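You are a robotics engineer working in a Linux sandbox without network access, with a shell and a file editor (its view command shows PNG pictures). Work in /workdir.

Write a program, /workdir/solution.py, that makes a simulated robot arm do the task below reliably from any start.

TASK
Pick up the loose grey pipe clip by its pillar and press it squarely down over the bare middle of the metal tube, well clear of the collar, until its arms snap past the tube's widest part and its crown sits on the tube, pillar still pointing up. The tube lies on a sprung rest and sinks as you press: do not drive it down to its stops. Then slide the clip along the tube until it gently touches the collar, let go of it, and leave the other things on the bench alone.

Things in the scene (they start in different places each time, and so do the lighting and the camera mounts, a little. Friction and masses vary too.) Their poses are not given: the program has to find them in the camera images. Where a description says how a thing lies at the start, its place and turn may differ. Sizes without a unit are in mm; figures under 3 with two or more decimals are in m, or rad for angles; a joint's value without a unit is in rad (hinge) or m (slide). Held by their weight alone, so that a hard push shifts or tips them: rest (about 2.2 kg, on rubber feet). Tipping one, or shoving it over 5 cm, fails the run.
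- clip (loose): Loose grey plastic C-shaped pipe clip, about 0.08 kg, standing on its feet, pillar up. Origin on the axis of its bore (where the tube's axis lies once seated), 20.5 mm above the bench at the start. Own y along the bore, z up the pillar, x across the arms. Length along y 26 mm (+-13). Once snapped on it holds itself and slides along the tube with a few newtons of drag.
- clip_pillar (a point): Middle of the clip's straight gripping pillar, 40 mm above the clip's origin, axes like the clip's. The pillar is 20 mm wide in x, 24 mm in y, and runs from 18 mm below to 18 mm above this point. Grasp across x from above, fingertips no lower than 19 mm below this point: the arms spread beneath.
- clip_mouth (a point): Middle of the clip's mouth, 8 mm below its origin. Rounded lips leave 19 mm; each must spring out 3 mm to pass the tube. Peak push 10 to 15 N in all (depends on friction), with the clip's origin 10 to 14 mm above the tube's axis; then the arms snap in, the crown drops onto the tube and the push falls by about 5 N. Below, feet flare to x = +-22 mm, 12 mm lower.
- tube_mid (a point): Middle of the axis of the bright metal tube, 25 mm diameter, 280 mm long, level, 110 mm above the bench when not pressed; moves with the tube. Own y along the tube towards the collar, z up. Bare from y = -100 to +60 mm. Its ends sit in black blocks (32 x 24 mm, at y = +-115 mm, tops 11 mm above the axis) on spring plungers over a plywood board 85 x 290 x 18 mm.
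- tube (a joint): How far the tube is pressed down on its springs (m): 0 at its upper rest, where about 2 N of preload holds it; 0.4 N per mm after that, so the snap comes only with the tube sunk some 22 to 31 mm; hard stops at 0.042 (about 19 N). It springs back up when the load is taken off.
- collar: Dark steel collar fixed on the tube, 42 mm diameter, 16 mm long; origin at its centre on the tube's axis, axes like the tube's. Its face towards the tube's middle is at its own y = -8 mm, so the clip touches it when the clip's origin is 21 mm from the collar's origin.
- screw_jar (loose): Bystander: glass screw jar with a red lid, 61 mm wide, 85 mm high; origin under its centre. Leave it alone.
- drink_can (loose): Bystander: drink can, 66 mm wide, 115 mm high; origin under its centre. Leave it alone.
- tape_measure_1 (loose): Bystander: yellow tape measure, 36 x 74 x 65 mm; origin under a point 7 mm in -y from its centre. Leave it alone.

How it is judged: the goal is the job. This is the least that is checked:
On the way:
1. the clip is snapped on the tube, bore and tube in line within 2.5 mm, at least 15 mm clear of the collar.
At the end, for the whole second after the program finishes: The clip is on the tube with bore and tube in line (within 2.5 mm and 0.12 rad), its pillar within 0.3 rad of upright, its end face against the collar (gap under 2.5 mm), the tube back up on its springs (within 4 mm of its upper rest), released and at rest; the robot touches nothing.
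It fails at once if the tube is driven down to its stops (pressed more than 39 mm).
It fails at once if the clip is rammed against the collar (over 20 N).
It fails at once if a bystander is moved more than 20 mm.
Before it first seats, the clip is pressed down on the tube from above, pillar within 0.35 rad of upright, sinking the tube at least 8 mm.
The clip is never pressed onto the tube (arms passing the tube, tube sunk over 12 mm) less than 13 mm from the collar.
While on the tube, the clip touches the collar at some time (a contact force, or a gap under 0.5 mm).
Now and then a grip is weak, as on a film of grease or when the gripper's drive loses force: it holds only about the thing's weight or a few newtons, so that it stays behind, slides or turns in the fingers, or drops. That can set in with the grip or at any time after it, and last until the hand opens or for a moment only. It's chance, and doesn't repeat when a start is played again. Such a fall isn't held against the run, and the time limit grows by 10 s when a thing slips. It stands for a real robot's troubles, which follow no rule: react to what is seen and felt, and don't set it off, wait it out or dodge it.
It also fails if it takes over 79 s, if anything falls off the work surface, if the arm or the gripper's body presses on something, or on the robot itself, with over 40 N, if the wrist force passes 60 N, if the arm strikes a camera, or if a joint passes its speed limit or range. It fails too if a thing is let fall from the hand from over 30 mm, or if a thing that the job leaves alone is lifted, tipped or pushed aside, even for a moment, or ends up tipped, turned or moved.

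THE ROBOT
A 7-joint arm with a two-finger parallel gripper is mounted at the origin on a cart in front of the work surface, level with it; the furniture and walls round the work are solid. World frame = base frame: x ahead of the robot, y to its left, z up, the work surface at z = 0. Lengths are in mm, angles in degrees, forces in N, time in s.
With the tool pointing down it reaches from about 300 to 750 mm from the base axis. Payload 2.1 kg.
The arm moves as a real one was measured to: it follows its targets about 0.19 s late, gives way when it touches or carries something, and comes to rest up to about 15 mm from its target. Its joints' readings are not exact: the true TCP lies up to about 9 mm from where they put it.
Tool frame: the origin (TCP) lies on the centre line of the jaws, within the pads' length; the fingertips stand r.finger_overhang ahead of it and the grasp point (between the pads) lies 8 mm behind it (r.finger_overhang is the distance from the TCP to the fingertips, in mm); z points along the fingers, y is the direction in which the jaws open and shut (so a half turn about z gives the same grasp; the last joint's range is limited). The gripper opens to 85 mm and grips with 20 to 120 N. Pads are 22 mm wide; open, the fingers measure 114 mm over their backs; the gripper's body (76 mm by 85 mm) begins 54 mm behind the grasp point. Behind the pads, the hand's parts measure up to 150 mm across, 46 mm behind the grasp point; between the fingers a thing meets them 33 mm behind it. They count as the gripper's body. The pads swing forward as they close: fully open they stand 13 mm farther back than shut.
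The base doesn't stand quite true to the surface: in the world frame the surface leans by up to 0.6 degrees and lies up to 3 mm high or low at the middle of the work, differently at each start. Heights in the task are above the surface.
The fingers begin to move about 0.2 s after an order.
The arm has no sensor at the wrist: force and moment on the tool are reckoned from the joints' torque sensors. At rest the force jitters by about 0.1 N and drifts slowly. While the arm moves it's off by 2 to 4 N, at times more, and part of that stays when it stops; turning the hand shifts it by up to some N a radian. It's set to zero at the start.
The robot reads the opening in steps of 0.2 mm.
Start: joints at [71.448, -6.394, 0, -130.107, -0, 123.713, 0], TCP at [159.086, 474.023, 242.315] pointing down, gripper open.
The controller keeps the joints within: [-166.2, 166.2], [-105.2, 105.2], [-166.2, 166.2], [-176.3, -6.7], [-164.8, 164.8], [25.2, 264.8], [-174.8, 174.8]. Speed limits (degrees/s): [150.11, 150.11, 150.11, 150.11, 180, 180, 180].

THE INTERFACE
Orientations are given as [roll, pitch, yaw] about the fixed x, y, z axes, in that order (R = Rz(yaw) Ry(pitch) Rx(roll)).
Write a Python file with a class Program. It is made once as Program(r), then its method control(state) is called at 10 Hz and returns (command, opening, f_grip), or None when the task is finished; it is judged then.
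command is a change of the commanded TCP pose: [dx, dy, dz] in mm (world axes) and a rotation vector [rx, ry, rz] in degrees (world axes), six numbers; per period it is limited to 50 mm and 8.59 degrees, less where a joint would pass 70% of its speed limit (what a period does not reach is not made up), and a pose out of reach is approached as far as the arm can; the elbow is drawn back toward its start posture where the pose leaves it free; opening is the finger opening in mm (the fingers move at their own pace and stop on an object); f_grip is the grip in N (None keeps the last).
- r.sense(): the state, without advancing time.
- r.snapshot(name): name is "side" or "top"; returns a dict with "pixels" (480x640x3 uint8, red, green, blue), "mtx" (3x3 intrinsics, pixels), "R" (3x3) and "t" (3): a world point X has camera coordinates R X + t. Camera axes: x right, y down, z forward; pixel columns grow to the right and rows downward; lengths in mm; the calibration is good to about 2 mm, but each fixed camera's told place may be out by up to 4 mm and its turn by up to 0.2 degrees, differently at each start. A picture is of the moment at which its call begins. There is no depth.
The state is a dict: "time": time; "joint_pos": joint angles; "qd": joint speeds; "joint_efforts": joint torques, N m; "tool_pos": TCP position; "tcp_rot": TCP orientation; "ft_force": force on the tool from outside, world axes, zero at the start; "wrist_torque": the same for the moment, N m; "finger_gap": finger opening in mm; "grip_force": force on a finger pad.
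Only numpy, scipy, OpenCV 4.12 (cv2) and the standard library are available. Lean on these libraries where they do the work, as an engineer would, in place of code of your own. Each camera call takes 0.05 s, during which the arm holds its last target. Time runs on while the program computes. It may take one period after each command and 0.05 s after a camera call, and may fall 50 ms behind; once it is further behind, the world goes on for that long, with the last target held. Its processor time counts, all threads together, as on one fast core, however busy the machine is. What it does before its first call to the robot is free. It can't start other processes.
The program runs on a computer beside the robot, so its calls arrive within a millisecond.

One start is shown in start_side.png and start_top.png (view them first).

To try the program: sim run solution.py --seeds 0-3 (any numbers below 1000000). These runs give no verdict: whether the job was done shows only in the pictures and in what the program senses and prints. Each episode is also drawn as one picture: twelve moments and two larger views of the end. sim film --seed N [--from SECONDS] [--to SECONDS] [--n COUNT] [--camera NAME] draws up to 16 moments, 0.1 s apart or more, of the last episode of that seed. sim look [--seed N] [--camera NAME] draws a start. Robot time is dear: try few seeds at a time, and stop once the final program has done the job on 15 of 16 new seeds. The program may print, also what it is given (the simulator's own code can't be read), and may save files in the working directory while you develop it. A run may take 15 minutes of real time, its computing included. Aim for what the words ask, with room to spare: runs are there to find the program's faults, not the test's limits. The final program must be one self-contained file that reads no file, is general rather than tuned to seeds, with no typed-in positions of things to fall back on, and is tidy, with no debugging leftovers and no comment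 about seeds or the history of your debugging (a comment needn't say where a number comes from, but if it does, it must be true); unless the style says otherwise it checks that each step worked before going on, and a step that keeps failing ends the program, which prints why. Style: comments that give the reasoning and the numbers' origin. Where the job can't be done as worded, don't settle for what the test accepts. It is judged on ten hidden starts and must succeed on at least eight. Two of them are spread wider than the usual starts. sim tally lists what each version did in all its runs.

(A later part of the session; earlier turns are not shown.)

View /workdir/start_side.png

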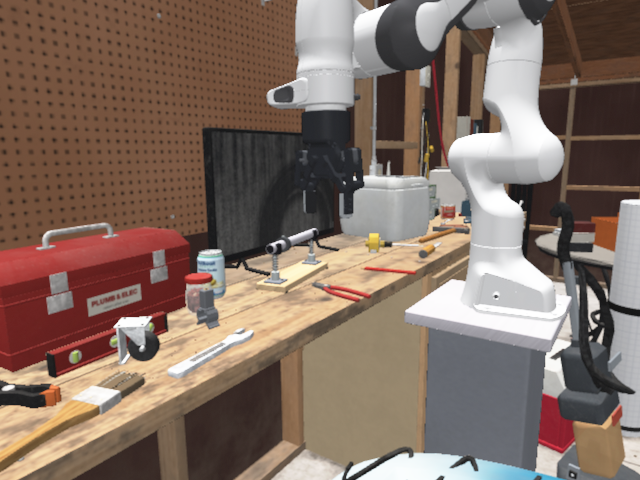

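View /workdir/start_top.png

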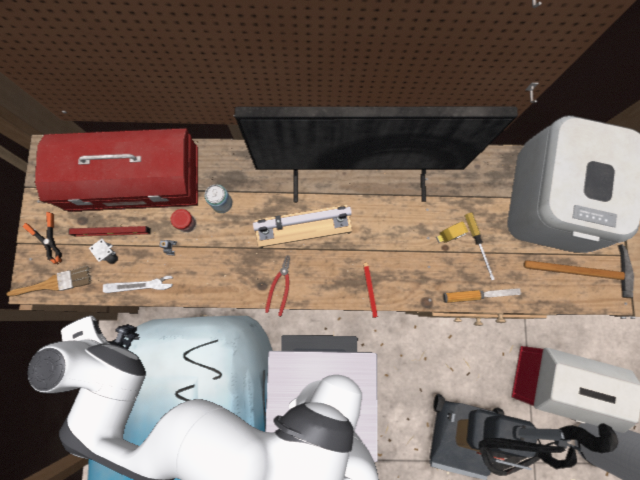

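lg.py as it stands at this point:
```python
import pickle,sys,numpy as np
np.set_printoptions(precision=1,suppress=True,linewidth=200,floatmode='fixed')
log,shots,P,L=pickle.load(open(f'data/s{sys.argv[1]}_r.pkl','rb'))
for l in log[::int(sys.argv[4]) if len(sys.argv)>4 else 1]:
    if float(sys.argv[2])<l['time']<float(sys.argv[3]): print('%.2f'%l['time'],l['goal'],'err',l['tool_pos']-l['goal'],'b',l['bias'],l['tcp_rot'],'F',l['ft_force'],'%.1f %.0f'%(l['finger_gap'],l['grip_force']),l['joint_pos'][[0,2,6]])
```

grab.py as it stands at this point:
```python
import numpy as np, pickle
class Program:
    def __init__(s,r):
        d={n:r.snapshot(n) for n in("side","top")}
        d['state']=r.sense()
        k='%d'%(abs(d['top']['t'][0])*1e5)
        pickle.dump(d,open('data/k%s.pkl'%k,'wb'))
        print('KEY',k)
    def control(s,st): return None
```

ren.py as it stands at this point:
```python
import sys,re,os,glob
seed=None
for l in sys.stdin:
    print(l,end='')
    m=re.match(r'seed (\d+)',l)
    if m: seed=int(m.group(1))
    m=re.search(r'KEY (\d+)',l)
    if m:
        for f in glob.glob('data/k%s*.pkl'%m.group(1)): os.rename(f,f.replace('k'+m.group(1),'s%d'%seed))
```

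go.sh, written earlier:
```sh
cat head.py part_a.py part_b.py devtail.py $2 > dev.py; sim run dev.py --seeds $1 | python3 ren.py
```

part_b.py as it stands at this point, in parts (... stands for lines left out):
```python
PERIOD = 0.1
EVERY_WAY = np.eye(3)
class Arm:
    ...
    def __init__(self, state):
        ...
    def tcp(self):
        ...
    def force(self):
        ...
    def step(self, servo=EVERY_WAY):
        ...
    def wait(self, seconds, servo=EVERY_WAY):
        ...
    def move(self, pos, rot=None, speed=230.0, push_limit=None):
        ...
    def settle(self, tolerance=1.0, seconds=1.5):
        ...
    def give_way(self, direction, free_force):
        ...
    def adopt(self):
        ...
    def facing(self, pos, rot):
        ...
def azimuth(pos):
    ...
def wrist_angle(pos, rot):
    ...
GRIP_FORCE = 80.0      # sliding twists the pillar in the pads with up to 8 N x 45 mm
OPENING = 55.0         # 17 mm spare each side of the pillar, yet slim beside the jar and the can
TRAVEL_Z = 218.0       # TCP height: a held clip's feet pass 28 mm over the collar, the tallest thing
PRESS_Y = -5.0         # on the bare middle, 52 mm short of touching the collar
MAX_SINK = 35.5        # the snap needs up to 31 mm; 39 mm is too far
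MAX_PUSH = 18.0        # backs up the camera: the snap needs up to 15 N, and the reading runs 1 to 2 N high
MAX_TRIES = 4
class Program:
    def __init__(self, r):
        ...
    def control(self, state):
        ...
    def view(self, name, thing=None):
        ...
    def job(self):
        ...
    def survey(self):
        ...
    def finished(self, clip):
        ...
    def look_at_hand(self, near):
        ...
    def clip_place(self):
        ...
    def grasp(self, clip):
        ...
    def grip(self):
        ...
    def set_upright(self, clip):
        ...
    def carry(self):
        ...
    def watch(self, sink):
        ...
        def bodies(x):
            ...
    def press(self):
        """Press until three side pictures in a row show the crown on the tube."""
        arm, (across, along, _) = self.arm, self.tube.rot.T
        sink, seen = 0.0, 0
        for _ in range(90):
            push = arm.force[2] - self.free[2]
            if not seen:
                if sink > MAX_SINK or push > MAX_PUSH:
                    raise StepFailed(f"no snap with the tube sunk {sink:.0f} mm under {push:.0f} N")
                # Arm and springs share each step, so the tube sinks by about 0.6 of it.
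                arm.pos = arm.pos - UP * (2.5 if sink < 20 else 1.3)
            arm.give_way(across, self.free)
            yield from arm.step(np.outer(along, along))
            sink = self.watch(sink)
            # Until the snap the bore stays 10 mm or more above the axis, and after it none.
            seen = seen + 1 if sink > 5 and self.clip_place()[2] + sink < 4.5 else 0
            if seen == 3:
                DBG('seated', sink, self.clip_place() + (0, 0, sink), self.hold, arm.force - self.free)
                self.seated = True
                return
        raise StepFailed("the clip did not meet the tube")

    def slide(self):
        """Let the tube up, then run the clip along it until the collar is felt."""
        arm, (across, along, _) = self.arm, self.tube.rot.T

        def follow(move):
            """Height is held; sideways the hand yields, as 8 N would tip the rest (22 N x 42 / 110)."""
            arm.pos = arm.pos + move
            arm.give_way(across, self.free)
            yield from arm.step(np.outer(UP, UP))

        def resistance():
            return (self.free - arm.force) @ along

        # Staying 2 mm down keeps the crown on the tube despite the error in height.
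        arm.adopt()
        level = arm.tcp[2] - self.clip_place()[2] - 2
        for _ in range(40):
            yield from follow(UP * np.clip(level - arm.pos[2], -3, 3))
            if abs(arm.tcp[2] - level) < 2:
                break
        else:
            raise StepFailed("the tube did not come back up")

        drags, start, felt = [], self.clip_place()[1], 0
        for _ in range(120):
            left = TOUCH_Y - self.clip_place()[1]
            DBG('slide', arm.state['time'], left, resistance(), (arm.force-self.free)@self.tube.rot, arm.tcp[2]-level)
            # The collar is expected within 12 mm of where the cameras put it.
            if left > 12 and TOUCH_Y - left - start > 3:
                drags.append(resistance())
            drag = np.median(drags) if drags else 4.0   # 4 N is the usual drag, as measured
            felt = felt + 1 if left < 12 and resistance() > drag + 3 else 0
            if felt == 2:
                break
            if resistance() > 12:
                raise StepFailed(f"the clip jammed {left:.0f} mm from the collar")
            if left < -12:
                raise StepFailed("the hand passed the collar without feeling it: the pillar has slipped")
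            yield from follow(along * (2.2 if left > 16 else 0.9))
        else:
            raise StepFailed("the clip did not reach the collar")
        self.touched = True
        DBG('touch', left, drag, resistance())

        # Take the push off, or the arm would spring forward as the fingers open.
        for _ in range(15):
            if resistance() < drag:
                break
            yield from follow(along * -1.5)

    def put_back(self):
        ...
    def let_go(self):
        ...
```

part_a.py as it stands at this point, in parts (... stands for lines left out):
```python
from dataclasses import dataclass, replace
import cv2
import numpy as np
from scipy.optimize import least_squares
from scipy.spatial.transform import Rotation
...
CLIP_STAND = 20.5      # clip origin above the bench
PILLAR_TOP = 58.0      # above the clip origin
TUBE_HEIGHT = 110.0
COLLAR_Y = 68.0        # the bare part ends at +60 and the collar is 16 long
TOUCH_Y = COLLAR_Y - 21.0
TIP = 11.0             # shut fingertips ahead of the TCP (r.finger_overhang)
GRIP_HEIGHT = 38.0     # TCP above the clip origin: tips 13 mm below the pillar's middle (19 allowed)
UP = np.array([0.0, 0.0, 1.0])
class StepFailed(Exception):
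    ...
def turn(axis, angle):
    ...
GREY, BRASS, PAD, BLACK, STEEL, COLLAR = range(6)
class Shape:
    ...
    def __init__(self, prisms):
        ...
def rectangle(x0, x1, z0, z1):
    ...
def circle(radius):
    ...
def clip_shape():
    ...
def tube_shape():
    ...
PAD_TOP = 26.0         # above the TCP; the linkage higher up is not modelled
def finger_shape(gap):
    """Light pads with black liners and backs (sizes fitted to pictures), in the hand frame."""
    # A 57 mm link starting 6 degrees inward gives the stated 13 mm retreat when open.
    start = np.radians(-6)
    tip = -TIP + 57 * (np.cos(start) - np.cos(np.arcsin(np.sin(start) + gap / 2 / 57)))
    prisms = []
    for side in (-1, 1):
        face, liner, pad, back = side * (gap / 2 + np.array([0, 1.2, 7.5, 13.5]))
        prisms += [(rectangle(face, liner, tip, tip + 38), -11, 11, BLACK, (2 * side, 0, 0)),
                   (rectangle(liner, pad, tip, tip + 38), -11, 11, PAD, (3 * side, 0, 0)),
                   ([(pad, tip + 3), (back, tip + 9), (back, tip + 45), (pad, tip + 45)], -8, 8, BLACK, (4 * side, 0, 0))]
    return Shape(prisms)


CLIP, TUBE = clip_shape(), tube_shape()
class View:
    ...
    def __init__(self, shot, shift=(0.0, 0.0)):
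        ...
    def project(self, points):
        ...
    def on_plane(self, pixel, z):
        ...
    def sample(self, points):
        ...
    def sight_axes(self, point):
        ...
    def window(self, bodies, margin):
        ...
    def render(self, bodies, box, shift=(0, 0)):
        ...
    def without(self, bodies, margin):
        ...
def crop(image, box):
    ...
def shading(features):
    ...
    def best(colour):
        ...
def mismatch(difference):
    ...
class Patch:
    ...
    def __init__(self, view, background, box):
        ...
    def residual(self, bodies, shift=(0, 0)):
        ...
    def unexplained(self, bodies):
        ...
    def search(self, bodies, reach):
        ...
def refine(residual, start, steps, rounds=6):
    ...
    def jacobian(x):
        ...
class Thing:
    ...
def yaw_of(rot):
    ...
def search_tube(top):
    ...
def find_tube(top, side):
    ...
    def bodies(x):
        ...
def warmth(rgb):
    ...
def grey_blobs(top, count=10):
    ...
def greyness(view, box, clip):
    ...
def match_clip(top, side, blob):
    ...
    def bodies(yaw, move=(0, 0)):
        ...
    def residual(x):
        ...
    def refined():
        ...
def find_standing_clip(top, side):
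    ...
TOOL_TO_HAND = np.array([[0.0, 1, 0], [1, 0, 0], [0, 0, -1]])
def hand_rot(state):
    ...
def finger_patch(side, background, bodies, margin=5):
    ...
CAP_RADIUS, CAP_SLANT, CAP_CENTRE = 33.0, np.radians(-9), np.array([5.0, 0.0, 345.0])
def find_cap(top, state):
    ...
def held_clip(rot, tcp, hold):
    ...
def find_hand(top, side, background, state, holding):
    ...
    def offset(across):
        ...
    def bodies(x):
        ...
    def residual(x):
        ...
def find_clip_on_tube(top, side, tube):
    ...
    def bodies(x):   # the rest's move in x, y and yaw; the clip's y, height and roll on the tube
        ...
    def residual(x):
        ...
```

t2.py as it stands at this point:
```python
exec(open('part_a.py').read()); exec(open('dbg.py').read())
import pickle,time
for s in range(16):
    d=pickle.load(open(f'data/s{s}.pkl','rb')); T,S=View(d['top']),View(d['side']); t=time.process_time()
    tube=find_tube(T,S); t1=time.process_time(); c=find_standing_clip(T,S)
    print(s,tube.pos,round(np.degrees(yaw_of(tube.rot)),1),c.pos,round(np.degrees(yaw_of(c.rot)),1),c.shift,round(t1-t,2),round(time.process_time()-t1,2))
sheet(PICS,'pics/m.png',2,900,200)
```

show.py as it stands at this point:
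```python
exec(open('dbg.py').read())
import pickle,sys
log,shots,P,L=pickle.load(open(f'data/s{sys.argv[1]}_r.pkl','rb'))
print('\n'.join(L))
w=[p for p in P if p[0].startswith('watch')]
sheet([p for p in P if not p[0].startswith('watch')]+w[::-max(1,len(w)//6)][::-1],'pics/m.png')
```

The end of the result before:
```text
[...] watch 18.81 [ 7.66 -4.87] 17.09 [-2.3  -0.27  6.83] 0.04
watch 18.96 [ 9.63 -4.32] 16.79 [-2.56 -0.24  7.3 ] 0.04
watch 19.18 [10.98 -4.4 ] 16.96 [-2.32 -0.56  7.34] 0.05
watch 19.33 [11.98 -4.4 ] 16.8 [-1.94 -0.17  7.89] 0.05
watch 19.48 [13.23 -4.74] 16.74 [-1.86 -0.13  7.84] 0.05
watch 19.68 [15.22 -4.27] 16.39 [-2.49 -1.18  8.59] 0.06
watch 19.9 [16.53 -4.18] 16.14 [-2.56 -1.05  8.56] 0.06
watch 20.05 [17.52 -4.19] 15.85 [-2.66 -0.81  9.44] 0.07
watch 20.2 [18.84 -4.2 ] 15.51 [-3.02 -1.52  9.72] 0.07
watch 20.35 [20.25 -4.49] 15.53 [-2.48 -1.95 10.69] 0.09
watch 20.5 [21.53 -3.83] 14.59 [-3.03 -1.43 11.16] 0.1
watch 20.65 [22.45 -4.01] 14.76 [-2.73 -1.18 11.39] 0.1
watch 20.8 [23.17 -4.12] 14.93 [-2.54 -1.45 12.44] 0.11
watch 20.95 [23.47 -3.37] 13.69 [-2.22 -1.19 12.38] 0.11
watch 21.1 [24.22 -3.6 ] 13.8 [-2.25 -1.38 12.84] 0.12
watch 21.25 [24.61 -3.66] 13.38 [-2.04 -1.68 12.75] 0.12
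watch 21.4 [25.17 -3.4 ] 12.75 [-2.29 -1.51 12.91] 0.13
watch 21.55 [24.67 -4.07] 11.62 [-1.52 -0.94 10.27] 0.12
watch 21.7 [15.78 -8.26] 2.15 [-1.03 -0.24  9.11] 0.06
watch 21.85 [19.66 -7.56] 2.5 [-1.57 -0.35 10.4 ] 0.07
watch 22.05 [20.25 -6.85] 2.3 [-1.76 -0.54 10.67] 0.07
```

```bash
cd /workdir; python3 - <<'E'
s=open('part_b.py').read()
s=s.replace("self.clip_place()[2] + sink < 4.5","self.clip_place()[2] + sink < 6")
s=s.replace("        drags, start, felt = [], self.clip_place()[1], 0\n","        drags, start, felt, self.touched = [], self.clip_place()[1], 0, False\n")
s=s.replace('''            # The collar is expected within 12 mm of where the cameras put it.
''','''            # The drag is learnt on the way. Within 12 mm of where the cameras put the collar,
            # 3 N more, twice running, is the touch: above the noise and far below 20 N.
''')
open('part_b.py','w').write(s)
t=''.join(open(f).read() for f in('head.py','part_a.py','part_b.py'))
open('solution.py','w').write(''.join(l for l in t.splitlines(True) if not l.lstrip().startswith('DBG(')))
E
python3 -m pyflakes solution.py 2>&1 | head; wc -l solution.py; awk 'length>120{print FILENAME": "NR}' solution.py; sed -n '1,45p;195,480p' solution.py
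```

```bash
cd /workdir; sed -n '480,600p' solution.py
```

```text
921 solution.py
solution.py: 125
"""Snap a pipe clip on a sprung tube and slide it up to the collar.

Cameras and joints are each out by several mm, more than the job allows, so all is measured
relatively: clip, tube and hand are found in the same pictures by fitting rendered shape models.
The force reading drifts by a few N, so the press is judged by the side camera, which sees both
the tube's sink and the snap; only the collar is found by touch.

Every step is checked. After a mishap the arm lets go safely, parks, looks at where the clip is,
and goes on from there. A clip that has fallen over is not stood up again: the program stops.

Units: mm, N, s and rad, except where the robot's interface has degrees.
"""
from collections import deque
from dataclasses import dataclass, replace

import cv2
import numpy as np
from scipy.optimize import least_squares
from scipy.spatial.transform import Rotation

cv2.setNumThreads(1)

# ---- Sizes from the task description (mm) ----
CLIP_STAND = 20.5      # clip origin above the bench
PILLAR_TOP = 58.0      # above the clip origin
TUBE_HEIGHT = 110.0
COLLAR_Y = 68.0        # the bare part ends at +60 and the collar is 16 long
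TOUCH_Y = COLLAR_Y - 21.0
TIP = 11.0             # shut fingertips ahead of the TCP (r.finger_overhang)

GRIP_HEIGHT = 38.0     # TCP above the clip origin: tips 13 mm below the pillar's middle (19 allowed)
UP = np.array([0.0, 0.0, 1.0])


class StepFailed(Exception):
    """A step did not work; the job is taken up again from a fresh survey."""


def turn(axis, angle):
    """Rotation matrix about axis 'x', 'y' or 'z' (rad)."""
    return Rotation.from_rotvec(np.eye(3)["xyz".index(axis)] * angle).as_matrix()


# ============================ Shape models ============================

        """The picture with the bodies, and `margin` px round them, painted over."""
        box = self.window(bodies, margin + 4)
        mask = np.uint8(self.render(bodies, box)[..., 0].sum(axis=2) > 0.1)
        mask = cv2.dilate(mask, np.ones((2 * margin + 1,) * 2, np.uint8))
        out = self.rgb.copy()
        crop(out, box)[:] = cv2.inpaint(np.uint8(crop(out, box)), mask, 2, cv2.INPAINT_NS)
        return out


def crop(image, box):
    return image[box[1]:box[3], box[0]:box[2]]


def shading(features):
    """The covered pixels, their cover, and a function giving the best rendering of their colours.

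    Brightness may follow the surface normal, but each material has one tint: otherwise
    an edge of the model could pass itself off as the wood behind it.
    """
    cover = features[..., 0].sum(axis=2)
    rows, cols = np.nonzero(cover)
    lit, flat = features[rows, cols].reshape(len(rows), -1), features[rows, cols, :, 0]
    ridge = np.tile(np.float32([0.01, 0.3, 0.3, 0.3]), 6)
    solve_lit = np.linalg.solve(lit.T @ lit + np.diag(ridge), lit.T)
    solve_flat = np.linalg.solve(flat.T @ flat + np.diag(ridge[::4]), flat.T)

    def best(colour):
        brightness = colour.mean(axis=-1, keepdims=True)
        return lit @ (solve_lit @ brightness) + flat @ (solve_flat @ (colour - brightness))
    return rows, cols, cover[rows, cols, None], best


def mismatch(difference):
    """Weigh a colour difference; 1 (20 grey levels) is gross. Blurring widens the fits' basins,
    and tint counts double because the tube can be just as bright as the board under it."""
    difference = 2 * difference - difference.mean(axis=2, keepdims=True)
    return cv2.GaussianBlur(difference, (0, 0), 0.7).ravel() / 20


class Patch:
    """A box of a picture, to be explained as bodies standing before a known background."""

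    def __init__(self, view, background, box):
        self.view, self.background, self.box = view, background, box
        self.change = view.rgb - background

    def residual(self, bodies, shift=(0, 0)):
        rows, cols, cover, best = shading(self.view.render(bodies, self.box, shift))
        left = crop(self.change, self.box).copy()
        colour = left[rows, cols] + cover * crop(self.background, self.box)[rows, cols]
        left[rows, cols] = colour - best(colour)
        return mismatch(left)

    def unexplained(self, bodies):
        """Share of the difference from the background that the bodies do not account for."""
        return np.sum(self.residual(bodies) ** 2) / (np.sum(mismatch(crop(self.change, self.box)) ** 2) + 1)

    def search(self, bodies, reach):
        """Try all whole-pixel shifts up to `reach`; return (unexplained share, shift)."""
        rows, cols, cover, best = shading(self.view.render(bodies, self.box))
        shifts = np.mgrid[-reach:reach + 1, -reach:reach + 1].reshape(2, -1).T
        at = rows + self.box[1] + shifts[:, 1:], cols + self.box[0] + shifts[:, :1]
        change = self.change[at]
        colour = change + cover * self.background[at]
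        left = colour - best(colour)
        total = np.array([np.sum(crop(self.change, self.box + np.tile(s, 2)) ** 2) for s in shifts]) + 1e4
        share = 1 + (np.sum(left ** 2, axis=(1, 2)) - np.sum(change ** 2, axis=(1, 2))) / total
        return share.min(), shifts[share.argmin()]


def refine(residual, start, steps, rounds=6):
    """Robust least squares. The renderer is stepped, so the differences span about half a pixel."""
    def jacobian(x):
        return np.column_stack([(residual(x + d) - residual(x - d)) / (2 * d.sum()) for d in np.diag(steps)])
    return least_squares(lambda x: residual(x + start), np.zeros(len(steps)), lambda x: jacobian(x + start),
                         x_scale=3 * np.array(steps), loss="soft_l1", max_nfev=rounds, ftol=3e-3).x + start


# ============================ Finding things ============================

@dataclass
class Thing:
    """A pose as the top camera sees it, and the shift that makes the side camera agree there."""
    rot: np.ndarray
    pos: np.ndarray
    shift: np.ndarray
    backgrounds: tuple = ()   # the top and side pictures with the thing painted over


def yaw_of(rot):
    return np.arctan2(rot[1, 0], rot[0, 0])


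def search_tube(top):
    """Rough pose: a bright bar with one dark band, in a plan view of all the arm can reach."""
    step, half = 3.0, 51
    x, y = np.meshgrid(np.arange(180, 900, step), np.arange(-700, 700, step), indexing="ij")
    plan = top.sample(np.dstack([x, y, np.full_like(x, TUBE_HEIGHT)]))
    whiteness = plan[..., 2] - 0.3 * plan[..., 0]   # wood is bright too, but not in blue
    grid = np.mgrid[-half:half + 1, -half:half + 1] * step
    best, best_yaw = -np.inf, 0.0
    for yaw in np.radians(np.arange(0, 360, 4)):
        across, along = np.tensordot(turn("z", -yaw)[:2, :2], grid, 1)
        inside = (abs(across) < 25) & (abs(along) < 150)
        template = np.where((abs(across) < 12.5) & (abs(along) < 140), 1.0, -1.0)
        template[(abs(across) < 12.5) & (abs(along - COLLAR_Y) < 8)] = -2
        template = np.float32((template - template[inside].mean()) * inside)
        score = cv2.matchTemplate(whiteness, template, cv2.TM_CCORR)
        best, best_yaw = np.maximum(score, best), np.where(score > best, yaw, best_yaw)
    # Bright tools score well too, so the full model chooses among the best few places.
    found = []
    for _ in range(4):
        i, j = np.unravel_index(best.argmax(), best.shape)
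        best[max(i - 15, 0):i + 15, max(j - 40, 0):j + 40] = -np.inf
        for flip in (0, np.pi):
            tube = [(TUBE, turn("z", best_yaw[i, j] + flip), np.array([x[i + half, 0], y[0, j + half], TUBE_HEIGHT]))]
            found.append((Patch(top, top.without(tube, 3), top.window(tube, 3)).search(tube, 2)[0], tube[0]))
    return min(found, key=lambda f: f[0])[1][1:]


def find_tube(top, side):
    """Fit the tube in the top picture, then set the side view's shift to agree with it."""
    rot, pos = search_tube(top)

    def bodies(x):
        return [(TUBE, rot @ turn("z", x[2]), pos + (x[0], x[1], 0))]

    x = np.zeros(3)
    for margin in (3, 1):
        patch = Patch(top, top.without(bodies(x), margin), top.window(bodies(x), 4))
        x = refine(lambda x: patch.residual(bodies(x)), x, [1, 1, 0.01])
    tube = bodies(x)
    misfit = patch.unexplained(tube)
    # The two cameras' stated errors can add up to some 18 mm: 6 px at this distance.
    _, side.shift = Patch(side, side.without(tube, 7), side.window(tube, 3)).search(tube, 7)
    patch = Patch(side, side.without(tube, 2), side.window(tube, 4))
    side.shift = side.shift + refine(lambda x: patch.residual(tube, x), np.zeros(2), [0.4, 0.4])
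    if misfit > 0.3:   # the real tube measures under 0.05
        raise StepFailed("the tube was not found")
    return Thing(tube[0][1], tube[0][2], side.shift, (top.without(tube, 1), side.without(tube, 1)))


def warmth(rgb):
    """Red over blue: about 0.2 on the wood, light or dark, and near 0 on grey things."""
    return (rgb[..., 0] - rgb[..., 2]) / (rgb[..., 0] + rgb[..., 2] + 10)


def grey_blobs(top, count=10):
    """Pixels at the most clip-sized patches of dull grey on the wood within the arm's reach."""
    warm = warmth(top.rgb)
    around = cv2.medianBlur(np.uint8(np.clip(warm * 400, 0, 255)), 41) / 400
    grey = np.float32((warm < 0.55 * around) & (top.rgb[..., 2] < 190))
    score = (cv2.GaussianBlur(grey, (0, 0), 4) - cv2.GaussianBlur(grey, (0, 0), 10)) * (around > 0.12)
    rows, cols = np.nonzero((score == cv2.dilate(score, np.ones((9, 9)))) & (score > 0.15))
    blobs = []
    for i in np.argsort(-score[rows, cols]):
        blob = np.array([cols[i], rows[i]], float)
        x, y, _ = top.on_plane(blob, CLIP_STAND)
        if x > 280 and np.hypot(x, y) < 780:
            blobs.append(blob)
    return blobs[:count]


def greyness(view, box, clip):
    """The box as 0 (wood) to 1 (the colour found where the clip is expected)."""
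    warm = warmth(crop(view.rgb, box))
    grey = np.percentile(warm[view.render(clip, box)[..., GREY, 0] > 0.5], 25)
    wood = warm[warm > grey + 0.08]
    span = 0.85 * (np.median(wood) - grey) if wood.size else 0.2
    return np.float32(np.clip(1 - (warm - grey) / span, 0, 1))


def match_clip(top, side, blob):
    """Try a standing clip at a blob in every yaw.

    Returns the best outline's correlation in each picture, and a function that refines that pose.
    """
    centre = top.on_plane(blob, CLIP_STAND + 15)   # about the middle of the outline

    def bodies(yaw, move=(0, 0)):
        return [(CLIP, turn("z", yaw), np.append(centre[:2] + move, CLIP_STAND))]

    yaws = np.radians(np.arange(0, 180, 15))   # a half turn leaves the clip the same
    every = [bodies(yaw)[0] for yaw in yaws]
    views = []
    for view, reach in ((top, 4), (side, 8)):
        box = view.window(every, reach + 1)
        views.append((view, box, greyness(view, box, every[:1]), reach))
    found = []
    for yaw in yaws:
        scores, shifts = [], []
        for view, box, grey, reach in views:
            outline = view.render(bodies(yaw), box)[reach:-reach, reach:-reach, GREY, 0]
            _, score, _, at = cv2.minMaxLoc(cv2.matchTemplate(grey, outline.copy(), cv2.TM_CCOEFF_NORMED))
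            scores.append(score)
            shifts.append(np.array(at) - reach)
        found.append((scores, yaw, shifts))
    scores, yaw, shifts = max(found, key=lambda f: sum(f[0]))

    def residual(x):
        clip = bodies(x[2], x[:2])
        return np.concatenate([3 * (view.render(clip, box, shift)[..., GREY, 0] - grey).ravel()
                               for (view, box, grey, _), shift in zip(views, ((0, 0), x[3:]))])

    def refined():
        moved = top.on_plane(blob + shifts[0], centre[2])
        start = np.r_[(moved - centre)[:2], yaw, shifts[1] + side.project(centre) - side.project(moved)]
        x = refine(residual, start, [1, 1, 0.05, 0.4, 0.4], 8)
        _, rot, pos = bodies(x[2], x[:2])[0]
        # With the clip half hidden from the side, the shift found at the tube is the better one.
        return Thing(rot, pos, side.shift + (x[3:] if scores[1] > 0.5 else 0))
    return scores, refined


def find_standing_clip(top, side):
    """The clip standing on the bench, or None."""
    matches = []
    for blob in grey_blobs(top):
        try:
            matches.append(match_clip(top, side, blob))
        except StepFailed:
            continue
    # Measured from above: about 0.9 for the standing clip, 0.8 at most for tools or a fallen clip.
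    matches = [m for m in matches if m[0][0] > 0.85 or (m[0][0] > 0.75 and m[0][1] > 0.6)]
    return max(matches, key=lambda m: sum(m[0]))[1]() if matches else None


# Tool axes to hand axes: x across the jaws, z up the fingers, like the clip's own.
TOOL_TO_HAND = np.array([[0.0, 1, 0], [1, 0, 0], [0, 0, -1]])


def hand_rot(state):
    return Rotation.from_euler("xyz", state["tcp_rot"], degrees=True).as_matrix() @ TOOL_TO_HAND


def finger_patch(side, background, bodies, margin=5):
    """A patch round bodies, of which the first is the fingers, cut off at the top of the pads."""
    _, rot, pos = bodies[0]
    box = side.window(bodies, margin)
    box[1] = side.project(pos + rot @ (0, 0, PAD_TOP - 4))[1]
    return Patch(side, background, box)


# The dark cap on the wrist is a slanted disc up the hand from the TCP. Size, slant and height
# are fitted to pictures; the 5 mm aside is the mean miss of trial grasps made without it.
CAP_RADIUS, CAP_SLANT, CAP_CENTRE = 33.0, np.radians(-9), np.array([5.0, 0.0, 345.0])


def find_cap(top, state):
    """Where the top camera sees the dark round cap on the wrist, and where the joints put it.

    From above the arm hides its own hand, but this cap sits on the hand's axis.
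    The first is None if no disc of the right size is there.
    """
    link = hand_rot(state) @ turn("z", np.radians(state["joint_pos"][6]))   # undo the last joint
    told = state["tool_pos"] + link @ CAP_CENTRE
    plane = (link @ turn("x", CAP_SLANT))[:, :2]
    grid = np.dstack(np.mgrid[-58:59, -58:59])
    rim = np.linalg.norm(grid[18:-18, 18:-18], axis=2) - CAP_RADIUS
    ring = np.float32(np.sign(rim) * (abs(rim) < 4))
    scores = cv2.matchTemplate(top.sample(told + grid @ plane.T).mean(axis=2), ring, cv2.TM_CCOEFF)
    centre = np.array(cv2.minMaxLoc(scores)[3][::-1]) - 18.0
    angles = np.arange(48) * np.pi / 24
    rays, radii = np.column_stack([np.cos(angles), np.sin(angles)]), CAP_RADIUS + np.arange(-6, 6, 0.25)
    for _ in range(2):
        colour = top.sample(told + (centre + rays[:, None] * radii[:, None]) @ plane.T)
        # The edge: where a ray is first half way to its greatest departure from the cap's colour.
        departure = np.linalg.norm(colour - colour[:, :1], axis=2)
        edge = radii[np.argmax(departure > 0.5 * np.minimum(departure.max(axis=1, keepdims=True), 120), axis=1)]
        fit = least_squares(lambda x: rays @ x[:2] + x[2] - edge, [0, 0, CAP_RADIUS], loss="soft_l1", f_scale=0.5)
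        centre = centre + fit.x[:2]
    good = abs(fit.x[2] - CAP_RADIUS) < 2.5 and np.median(abs(fit.fun)) < 1.5
    return (told + plane @ centre if good else None), told


def held_clip(rot, tcp, hold):
    """The clip as a body; `hold` is how it has slid along y and down (mm) and swung (rad) in the pads."""
    along, down, swing = hold
    rot_clip = rot @ turn("x", swing)
    return CLIP, rot_clip, tcp + rot @ (0, along, -down) - rot_clip @ (0, 0, GRIP_HEIGHT)


def find_hand(top, side, background, state, holding):
    """The TCP as the cameras see it less the TCP as the joints tell it, and the clip's `hold`.

    The side camera fixes the two directions across its line of sight from the fingers;
```

```text
    The side camera fixes the two directions across its line of sight from the fingers;
    the wrist cap in the top camera gives the third.
    """
    rot, tcp, fingers = hand_rot(state), state["tool_pos"], finger_shape(state["finger_gap"])
    axes = side.sight_axes(tcp)
    to_mm = np.linalg.inv((side.project(tcp + axes.T[:2]) - side.project(tcp)).T)
    cap_seen, cap_told = find_cap(top, state)

    def offset(across):
        sideways = axes[:, :2] @ across
        if cap_seen is None:
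            return sideways
        # Weighted by the expected errors: 2 mm for the cap, 6 mm for trusting the joints.
        per_mm = top.sight_axes(cap_told)[:, :2].T
        slope, miss = per_mm @ axes[:, 2], per_mm @ (cap_seen - cap_told - sideways)
        return sideways + axes[:, 2] * (slope @ miss) / (slope @ slope + (2 / 6) ** 2)

    def bodies(x):
        at = tcp + offset(x[:2])
        return [(fingers, rot, at)] + ([held_clip(rot, at, x[2:])] if holding else [])

    # The fit has false minima, so it starts from the best three of a spread of holds.
    holds = [(0, 0, 0)]
    if holding:
        holds = [(along, down, 0) for along in (0, -6, 6) for down in (0, 7, 14, 21)]
        holds += [(0, down, swing) for swing in (-0.5, -0.25, 0.25, 0.5) for down in (0, 10)]
    patch = finger_patch(side, background, sum((bodies(np.r_[0, 0, hold]) for hold in holds), []), 3)
    found = sorted(((*patch.search(bodies(np.r_[0, 0, hold]), 7), hold) for hold in holds), key=lambda f: f[0])
    starts = [np.r_[to_mm @ shift, hold] for _, shift, hold in found[:3]]
    patch = finger_patch(side, background, bodies(starts[0]), 6)

    def residual(x):
        # Sliding and swinging look alike from one camera, so both are held weakly to zero.
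        return np.r_[patch.residual(bodies(x)), x[2] / 10, x[3] / 50, x[4] / 0.08]

    x = min((refine(residual, x, [1, 1, 1.5, 1, 0.04]) for x in starts), key=lambda x: np.sum(residual(x) ** 2))
    misfit = patch.unexplained(bodies(x))
    if misfit > 0.5:   # good fits measure 0.1 or less
        raise StepFailed("the clip was not seen in the hand" if holding else "the fingers were not seen")
    return offset(x[:2]), x[2:]


def find_clip_on_tube(top, side, tube):
    """The tube's pose afresh, and the clip on it, or None if it is not there."""
    def bodies(x):   # the rest's move in x, y and yaw; the clip's y, height and roll on the tube
        rot, pos = tube.rot @ turn("z", x[2]), tube.pos + (x[0], x[1], 0)
        return [(TUBE, rot, pos), (CLIP, rot @ turn("y", x[5]), pos + rot @ (0, x[3], x[4]))]

    tries = [np.array([0, 0, 0, y, 0, roll]) for y in np.arange(TOUCH_Y, -60, -6) for roll in (0, -0.3, 0.3)]
    every = [bodies(x)[1] for x in tries] + bodies(tries[0])
    patches = [Patch(view, background, view.window(every, 2)) for view, background in
               zip((top, side), tube.backgrounds)]

    def residual(x):
        return np.concatenate([patch.residual(bodies(x)) for patch in patches])

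    x = min(tries, key=lambda x: np.sum(patches[0].residual(bodies(x)) ** 2))
    x = refine(residual, x, [1, 1, 0.01, 1, 1, 0.03], 8)
    spot = Patch(top, tube.backgrounds[0], top.window(bodies(x)[1:], 1))
    gain = spot.unexplained(bodies(x)) / spot.unexplained(bodies(x)[:1])
    (_, rot, pos), (_, clip_rot, clip_pos) = bodies(x)
    if gain > 0.5:   # measured: about 0.1 with the clip there, 0.9 or more without
        return tube, None
    return replace(tube, rot=rot, pos=pos), Thing(clip_rot, clip_pos, tube.shift)


# ============================ The arm ============================

PERIOD = 0.1
EVERY_WAY = np.eye(3)


class Arm:
    """Leads the arm along a goal pose (hand frame, as the joints tell it). Methods yield commands.

    The arm is soft (about 0.6 N/mm measured in z) and sticks some mm short of its target,
    so a PI loop adds a bias to the goal, with gains low enough for the 0.19 s lag.
    """

    def __init__(self, state):
        self.state = state
        self.pos, self.rot = state["tool_pos"].copy(), hand_rot(state)
        self.sent = self.pos, self.rot
        self.past = deque([self.sent] * 3, maxlen=3)   # the arm runs about two periods late
        self.bias, self.error, self.twist = np.zeros((3, 3))
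        self.opening, self.holding = 85.0, False

    @property
    def tcp(self):
        return self.state["tool_pos"]

    @property
    def force(self):
        return self.state["ft_force"]

    def step(self, servo=EVERY_WAY):
        """One period. `servo` projects on the directions in which position is to be corrected."""
        pos, rot = self.past[0]
        # At speed the lag is not known well enough to tell it from a standing error.
        error = (pos - self.tcp) * (np.linalg.norm(self.pos - pos) < 25)
        self.bias = np.clip(self.bias + servo @ (0.22 * error + 0.55 * (error - self.error)), -25, 25)
        self.error = error
        if Rotation.from_matrix(self.rot @ rot.T).magnitude() < 0.03:
            error = Rotation.from_matrix(rot @ hand_rot(self.state).T).as_rotvec()
            self.twist = np.clip(self.twist + 0.15 * error, -0.06, 0.06)
        target = self.pos + self.bias, Rotation.from_rotvec(self.twist).as_matrix() @ self.rot
        spin = Rotation.from_matrix(target[1] @ self.sent[1].T).as_rotvec(degrees=True)
        command, self.sent = np.r_[target[0] - self.sent[0], spin], target
        self.past.append((self.pos, self.rot))
        yield command
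        if self.holding and self.state["finger_gap"] < 15:   # the pillar is 20 wide
            self.holding = False
            raise StepFailed("the clip slipped out of the fingers")

    def wait(self, seconds, servo=EVERY_WAY):
        for _ in range(round(seconds / PERIOD)):
            yield from self.step(servo)

    def move(self, pos, rot=None, speed=230.0, push_limit=None):
        """A straight, eased move at a mean `speed` (mm/s) and up to 55 degrees/s."""
        start, start_rot = self.pos, self.rot
```

```bash
cd /workdir; python3 - <<'E'
for f in('part_a.py','solution.py'):
    s=open(f).read()
    s=s.replace("(pad, tip + 45)], -8, 8, BLACK, (4 * side, 0, 0))]","(pad, tip + 45)],\n                    -8, 8, BLACK, (4 * side, 0, 0))]")
    s=s.replace("in a plan view of all the arm can reach","in a plan view of the space before the arm")
    open(f,'w').write(s)
E
sim run solution.py --seeds 1000-1007 | grep -v printed
```

```text
seed 1000: ran (35.34 s, 1.29 s of it while the program computed)
  peaks (forces smoothed over 0.04 s; joint_speed as a share of its limit): {'wrist_N': 14.15, 'joint_speed': 0.26}
    Seen: the clip is on the tube, -0.3 mm from the collar, leaning 0.02 rad.
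    Done: the clip is on the tube, against the collar.
seed 1001: ran (35.62 s, 1.17 s of it while the program computed)
  peaks (forces smoothed over 0.04 s; joint_speed as a share of its limit): {'wrist_N': 11.4, 'joint_speed': 0.25}
    Seen: the clip is on the tube, -0.0 mm from the collar, leaning 0.00 rad.
    Done: the clip is on the tube, against the collar.
seed 1002: ran (36.14 s, 1.29 s of it while the program computed)
  peaks (forces smoothed over 0.04 s; joint_speed as a share of its limit): {'wrist_N': 13.75, 'joint_speed': 0.29}
    Seen: the clip is on the tube, 0.0 mm from the collar, leaning 0.00 rad.
    Done: the clip is on the tube, against the collar.
seed 1003: ran (37.35 s, 1.05 s of it while the program computed)
  peaks (forces smoothed over 0.04 s; joint_speed as a share of its limit): {'wrist_N': 13.27, 'joint_speed': 0.31}
    Seen: the clip is on the tube, -0.4 mm from the collar, leaning 0.00 rad.
    Done: the clip is on the tube, against the collar.
seed 1004: ran (42.3 s, 4.3 s of it while the program computed)
  peaks (forces smoothed over 0.04 s; joint_speed as a share of its limit): {'wrist_N': 25.26, 'joint_speed': 0.29}
    7.8 s: the hand met something on the way down
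    17.4 s: the arm did not reach its goal
    27.4 s: the hand met something on the way down
    36.7 s: the arm did not reach its goal
    Giving up after 4 tries: the clip is not upright against the collar.
seed 1005: ran (36.11 s, 1.61 s of it while the program computed)
  peaks (forces smoothed over 0.04 s; joint_speed as a share of its limit): {'wrist_N': 12.66, 'joint_speed': 0.55}
    10.4 s: the grip is only 20 N; gripping again
    Seen: the clip is on the tube, 0.1 mm from the collar, leaning 0.01 rad.
    Done: the clip is on the tube, against the collar.
seed 1006: ran (35.77 s, 1.82 s of it while the program computed)
  peaks (forces smoothed over 0.04 s; joint_speed as a share of its limit): {'wrist_N': 12.33, 'joint_speed': 0.32}
    Seen: the clip is on the tube, -0.3 mm from the collar, leaning 0.01 rad.
    Done: the clip is on the tube, against the collar.
seed 1007: ran (36.08 s, 1.83 s of it while the program computed)
  peaks (forces smoothed over 0.04 s; joint_speed as a share of its limit): {'wrist_N': 12.26, 'joint_speed': 0.24}
    Seen: the clip is on the tube, -0.0 mm from the collar, leaning 0.01 rad.
    Done: the clip is on the tube, against the collar.
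seed 1000 drawn, picture: /workdir/pics/film_51_1000.png
seed 1001 drawn, picture: /workdir/pics/film_51_1001.png
seed 1002 drawn, picture: /workdir/pics/film_51_1002.png
seed 1003 drawn, picture: /workdir/pics/film_51_1003.png
seed 1004 drawn, picture: /workdir/pics/film_51_1004.png
seed 1005 drawn, picture: /workdir/pics/film_51_1005.png
seed 1006 drawn, picture: /workdir/pics/film_51_1006.png
seed 1007 drawn, picture: /workdir/pics/film_51_1007.png
8 run
```

```bash
cd /workdir; sim film --seed 1004 --from 5 --to 8.5 --n 6 --camera side; sim tally | tail -2
```

View /workdir/pics/film_51_1004.png

```text
picture: /workdir/pics/part_0_1004.png
version 13, dev.py: 1 runs, on seeds 35; peak wrist force 12 N, highest fall 0 mm, largest shift of a thing to be left alone 0 mm
version 14, solution.py as it stands: 8 runs, on seeds 1000-1007; peak wrist force 25 N, highest fall 0 mm, largest shift of a thing to be left alone 0 mm
```

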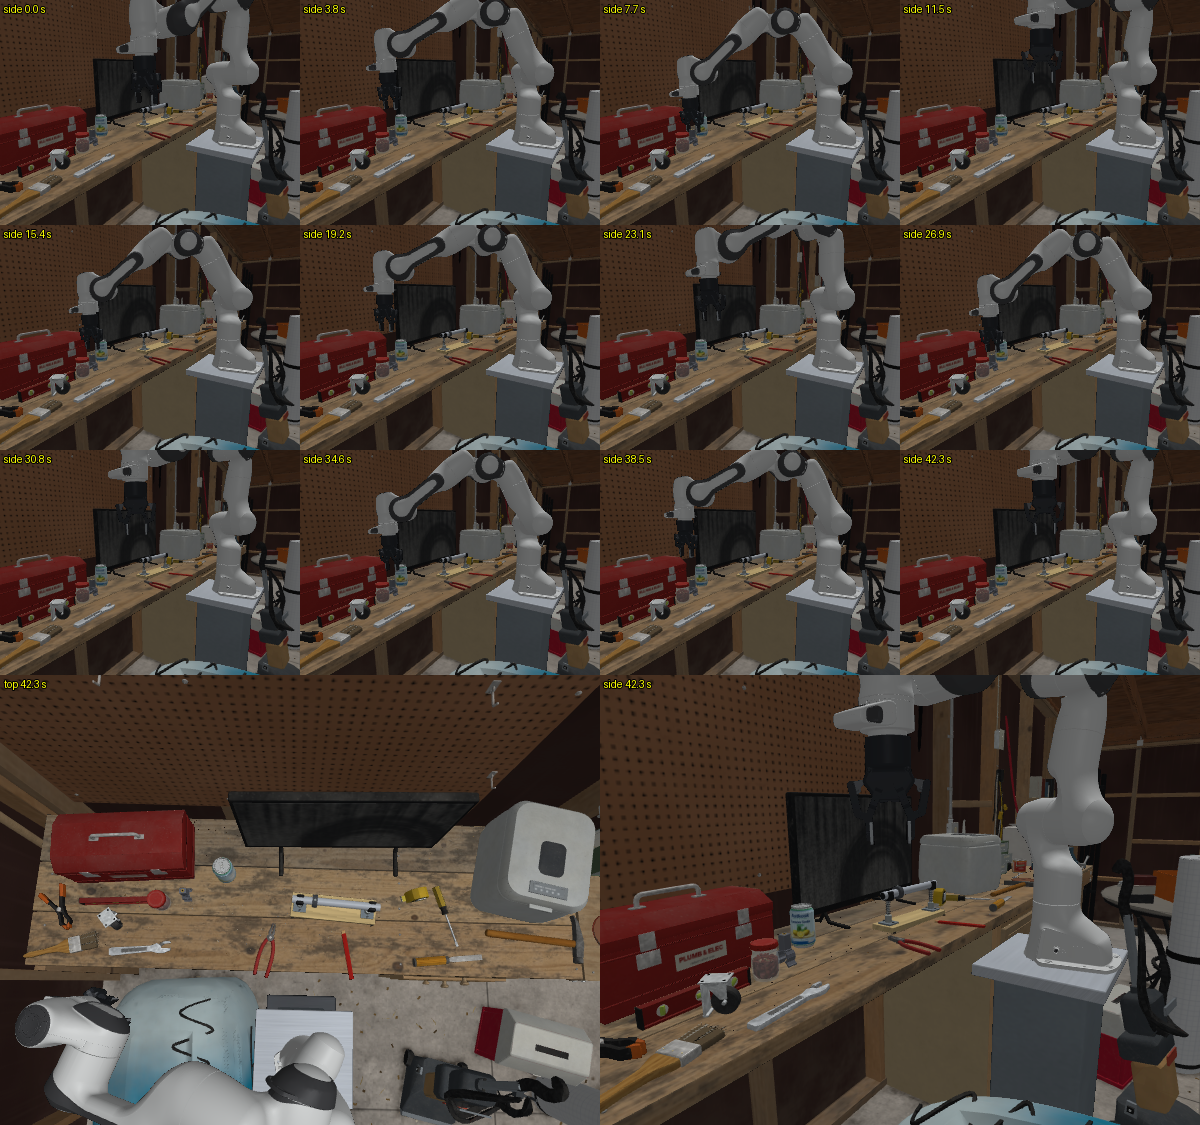

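```bash
cd /workdir; echo "LIMIT=9" > lim.py; sh go.sh 1004 lim.py | grep -v drawn; python3 lg.py 1004 4 8.5 2; sim run grab.py --seeds 100-139 | python3 ren.py | grep -c KEY
cat > t9.py <<'E'
exec(open('solution.py').read())
import pickle
np.set_printoptions(precision=0,suppress=True)
for s in range(100,140):
    d=pickle.load(open(f'data/s{s}.pkl','rb')); T,S=View(d['top']),View(d['side'])
    tube=find_tube(T,S); c=find_standing_clip(T,S)
    print(s,tube.pos,round(np.degrees(yaw_of(tube.rot))),*((c.pos,round(np.degrees(yaw_of(c.rot))),c.shift-tube.shift) if c else ['NONE']))
log,shots,P,L=pickle.load(open('data/s1004_r.pkl','rb'))
f=lambda i,b:cv2.resize(np.clip(shots[i][1]['pixels'][b[2]:b[3],b[0]:b[1],::-1]*1.7,0,255).astype(np.uint8),None,fx=4,fy=4,interpolation=cv2.INTER_CUBIC)
cv2.imwrite('pics/m.png',np.hstack([f(0,(100,250,110,290)),f(1,(90,240,180,360)),f(2,(90,240,180,360))]))
E
OMP_NUM_THREADS=1 python3 t9.py
```

View /workdir/pics/m.png

```text
seed 1004: ran (10.32 s, 0.72 s of it while the program computed)
  peaks (forces smoothed over 0.04 s; joint_speed as a share of its limit): {'wrist_N': 25.19, 'joint_speed': 0.29}
  printed:
    tube 0.02 0.03 [-1.47  1.56 -0.01] [-1.79 -0.64]
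    cap [-3.24 -4.32] 32.55 0.32
    hand 0.03 [ 3.99 -0.99  0.    0.    0.  ] [-5.59 -0.59  0.01] [0.05]
    7.7 s: the hand met something on the way down
    let go [-0.02  1.56 -8.37] [-14.1    1.24   5.36] 55.06
    KEY 733064 t 9.0167
1 run
4.17 [524.1 405.0 106.5] err [ 0.4  0.6 11.8] b [0.5 4.5 2.8] [-179.5    0.7   94.2] F [ 0.8  1.0 -0.3] 55.1 0 [ 44.5  -7.6 -59.1]
4.37 [524.1 405.0 106.5] err [-0.1  1.1  0.1] b [0.7 4.0 2.8] [-179.6    0.4   94.2] F [0.1 1.2 0.8] 55.1 0 [ 43.9  -6.9 -59.1]
4.57 [524.1 405.0 106.5] err [ 1.0  1.9 -0.0] b [0.4 3.0 3.1] [-179.7    0.0   94.1] F [-1.0  1.2  2.1] 55.1 0 [ 43.3  -6.3 -59.1]
4.77 [524.1 405.0 106.5] err [ 0.9  2.4 -0.4] b [-0.3  1.8  3.2] [-179.6   -0.2   94.1] F [-0.8  0.9  1.4] 55.1 0 [ 42.9  -5.9 -59.1]
4.97 [524.1 405.0 106.5] err [ 0.6  2.8 -1.3] b [-0.5  0.4  3.8] [-179.6   -0.4   94.0] F [-0.7  0.2  1.2] 55.1 0 [ 42.5  -5.5 -59.1]
5.17 [524.1 405.0 106.5] err [ 0.5  2.7 -1.8] b [-0.7 -0.8  4.9] [-179.5   -0.6   94.0] F [-0.1  0.8  1.4] 55.1 0 [ 42.2  -5.1 -59.1]
5.52 [526.0 405.2 103.7] err [-1.3  1.6  1.6] b [-0.9 -1.5  5.4] [-179.5   -0.7   93.9] F [-0.3  0.4  1.2] 55.1 0 [ 41.9  -4.9 -59.1]
5.72 [529.1 405.5  99.3] err [-4.4  0.8  5.3] b [-0.8 -2.0  5.4] [-179.6   -0.6   94.1] F [-0.7  0.5  0.8] 55.1 0 [ 41.6  -4.6 -59.1]
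5.92 [529.6 405.6  98.5] err [-5.0 -0.3  5.2] b [ 1.8 -1.7  2.7] [-179.6   -0.5   94.3] F [-0.5  1.4  1.8] 55.1 0 [ 41.4  -4.4 -59.1]
6.12 [529.6 405.6  98.5] err [-5.0 -0.8  4.7] b [ 5.0 -0.9 -0.6] [-179.6   -0.4   94.5] F [-2.0  1.1  2.5] 55.1 0 [ 41.2  -4.1 -59.1]
6.32 [529.6 405.6  98.5] err [-5.4 -1.2  2.6] b [ 7.3 -0.3 -1.8] [-179.5   -0.2   94.6] F [-2.7  0.9  1.9] 55.1 0 [ 41.0  -3.9 -59.1]
6.52 [529.6 405.6  98.5] err [-5.7 -1.3  1.0] b [10.0  0.4 -1.5] [-179.5   -0.1   94.8] F [-2.7  0.8  2.1] 55.1 0 [ 40.8  -3.7 -59.1]
6.72 [529.6 405.6  98.5] err [-5.7 -1.3  0.9] b [12.6  1.1 -1.5] [-179.5   -0.1   94.8] F [-3.8  0.8  2.0] 55.1 0 [ 40.7  -3.5 -59.0]
6.92 [529.6 405.6  97.1] err [-5.5 -1.1  2.2] b [15.0  1.6 -1.9] [-179.5   -0.1   94.6] F [-5.4  0.4  2.8] 55.1 0 [ 40.6  -3.4 -58.7]
7.12 [529.6 405.6  88.1] err [-5.7 -0.6 10.4] b [17.3  1.9 -2.2] [-179.5   -0.0   94.4] F [-6.5  0.6  4.3] 55.1 0 [ 40.5  -3.2 -58.3]
7.32 [529.6 405.6  75.2] err [-7.2  0.8 16.4] b [20.4  1.4 -4.1] [-179.3    0.1   94.3] F [-9.9 -0.3  5.5] 55.1 0 [ 40.4  -2.9 -58.1]
7.52 [529.6 405.6  63.5] err [-10.2   2.3  15.5] b [25.0  0.1 -6.3] [-178.9    0.2   94.4] F [-16.1  -1.3   8.3] 55.1 0 [ 40.4  -2.6 -57.9]
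7.72 [529.6 405.6  58.5] err [-12.6   4.1  10.9] b [25.0 -1.9 -8.4] [-178.7    0.3   94.4] F [-21.6  -2.7  12.6] 55.1 0 [ 40.4  -2.3 -57.6]
7.92 [517.0 409.7  69.4] err [-0.4  1.5 -4.6] b [ 25.0  -6.6 -17.5] [-179.4    0.1   94.3] F [-16.3  -1.4  10.5] 55.1 0 [ 40.4  -2.1 -57.1]
8.12 [517.0 409.7  69.4] err [-0.1  1.7 -8.3] b [ 25.0  -7.8 -12.1] [179.8  -0.1  94.1] F [-15.3  -0.1   9.5] 55.1 0 [ 40.4  -2.0 -56.6]
8.32 [517.0 409.7  69.4] err [-0.0  1.6 -8.4] b [24.9 -8.5 -7.8] [179.8  -0.1  94.1] F [-14.4   0.9   6.4] 55.1 0 [ 40.4  -2.0 -56.6]
40
100 [522.  44. 110.] 9 [349. 299.  20.] 47 [-0. -0.]
101 [509. -90. 110.] 3 [437. 353.  20.] 165 [0. 1.]
102 [ 520. -109.  110.] -7 [567. 245.  20.] 30 [ 1. -1.]
103 [ 528. -106.  110.] 12 [364. 405.  20.] 75 [ 1. -0.]
104 [518.   2. 110.] -13 [381. 414.  20.] 30 [-1. -1.]
105 [529. 111. 110.] 0 [437. 309.  20.] 42 [ 1. -1.]
106 [ 518. -205.  110.] -1 [529. 271.  20.] 155 [-0. -1.]
107 [ 538. -130.  110.] 8 [403. 197.  20.] 1 [0. 0.]
108 [ 501. -104.  110.] -5 [368. 342.  20.] 158 [-1. -1.]
109 [ 530. -105.  110.] -6 [456. 297.  20.] 4 [-1.  1.]
110 [510. -72. 110.] 0 [479. 399.  20.] 149 [-0. -1.]
111 [585. -99. 110.] 5 [465. 293.  20.] 34 [-0. -0.]
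112 [511.  63. 110.] -17 [502. 446.  20.] 79 [2. 0.]
113 [ 545. -113.  110.] 4 [523. 294.  20.] 120 [ 1. -2.]
114 [497. -93. 110.] 7 [451. 329.  20.] 3 [-1.  1.]
115 [523. -20. 110.] 11 [503. 388.  20.] 49 [ 0. -0.]
116 [512. -66. 110.] 5 [416. 247.  20.] 148 [ 1. -1.]
117 [ 513. -195.  110.] -5 [498. 374.  20.] 25 [ 1. -2.]
118 [546.  72. 110.] -10 [364. 322.  20.] 131 [ 0. -1.]
119 [538.   3. 110.] -12 [467. 297.  20.] 142 [ 1. -1.]
120 [ 511. -170.  110.] 5 [454. 325.  20.] 167 [-1.  2.]
121 [ 526. -115.  110.] 3 [454. 342.  20.] 171 [-1. -1.]
122 [ 498. -124.  110.] -10 [463. 326.  20.] 145 [ 0. -0.]
123 [536. 544. 110.] 4 [434. 354.  20.] 162 [-1. -6.]
124 [503. -77. 110.] 8 [505. 404.  20.] 31 [0. 0.]
125 [509. -57. 110.] 10 [415. 238.  20.] 52 [-0. -0.]
126 [ 522. -130.  110.] 0 [350. 357.  20.] 137 [-0.  1.]
127 [514. -95. 110.] 14 [440. 333.  20.] 26 [ 0. -0.]
128 [ 542. -100.  110.] -3 [314. 286.  20.] 37 [ 0. -1.]
129 [533. 507. 110.] -176 [535. 311.  20.] 55 [ 5. -8.]
130 [ 508. -184.  110.] -3 [427. 396.  20.] 121 [ 1. -2.]
131 [536. -95. 110.] -12 [529. 265.  20.] 156 [-1. -0.]
132 [522. -30. 110.] 2 [508. 402.  20.] 134 [-1.  0.]
133 [489. -77. 110.] 3 [458. 309.  20.] 31 [1. 0.]
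134 [577. -97. 110.] 9 [438. 340.  20.] 15 [-1. -1.]
135 [569. -73. 110.] 17 [431. 301.  20.] 1 [-1.  1.]
136 [ 553. -150.  110.] -4 [474. 329.  20.] 153 [ 0. -1.]
137 [526. -85. 110.] 4 [435. 347.  20.] 72 [-0. -0.]
138 [530.  79. 110.] 15 [471. 326.  20.] 153 [-0.  1.]
139 [ 511. -140.  110.] -15 [518. 410.  20.] 25 [-0. -1.]
```

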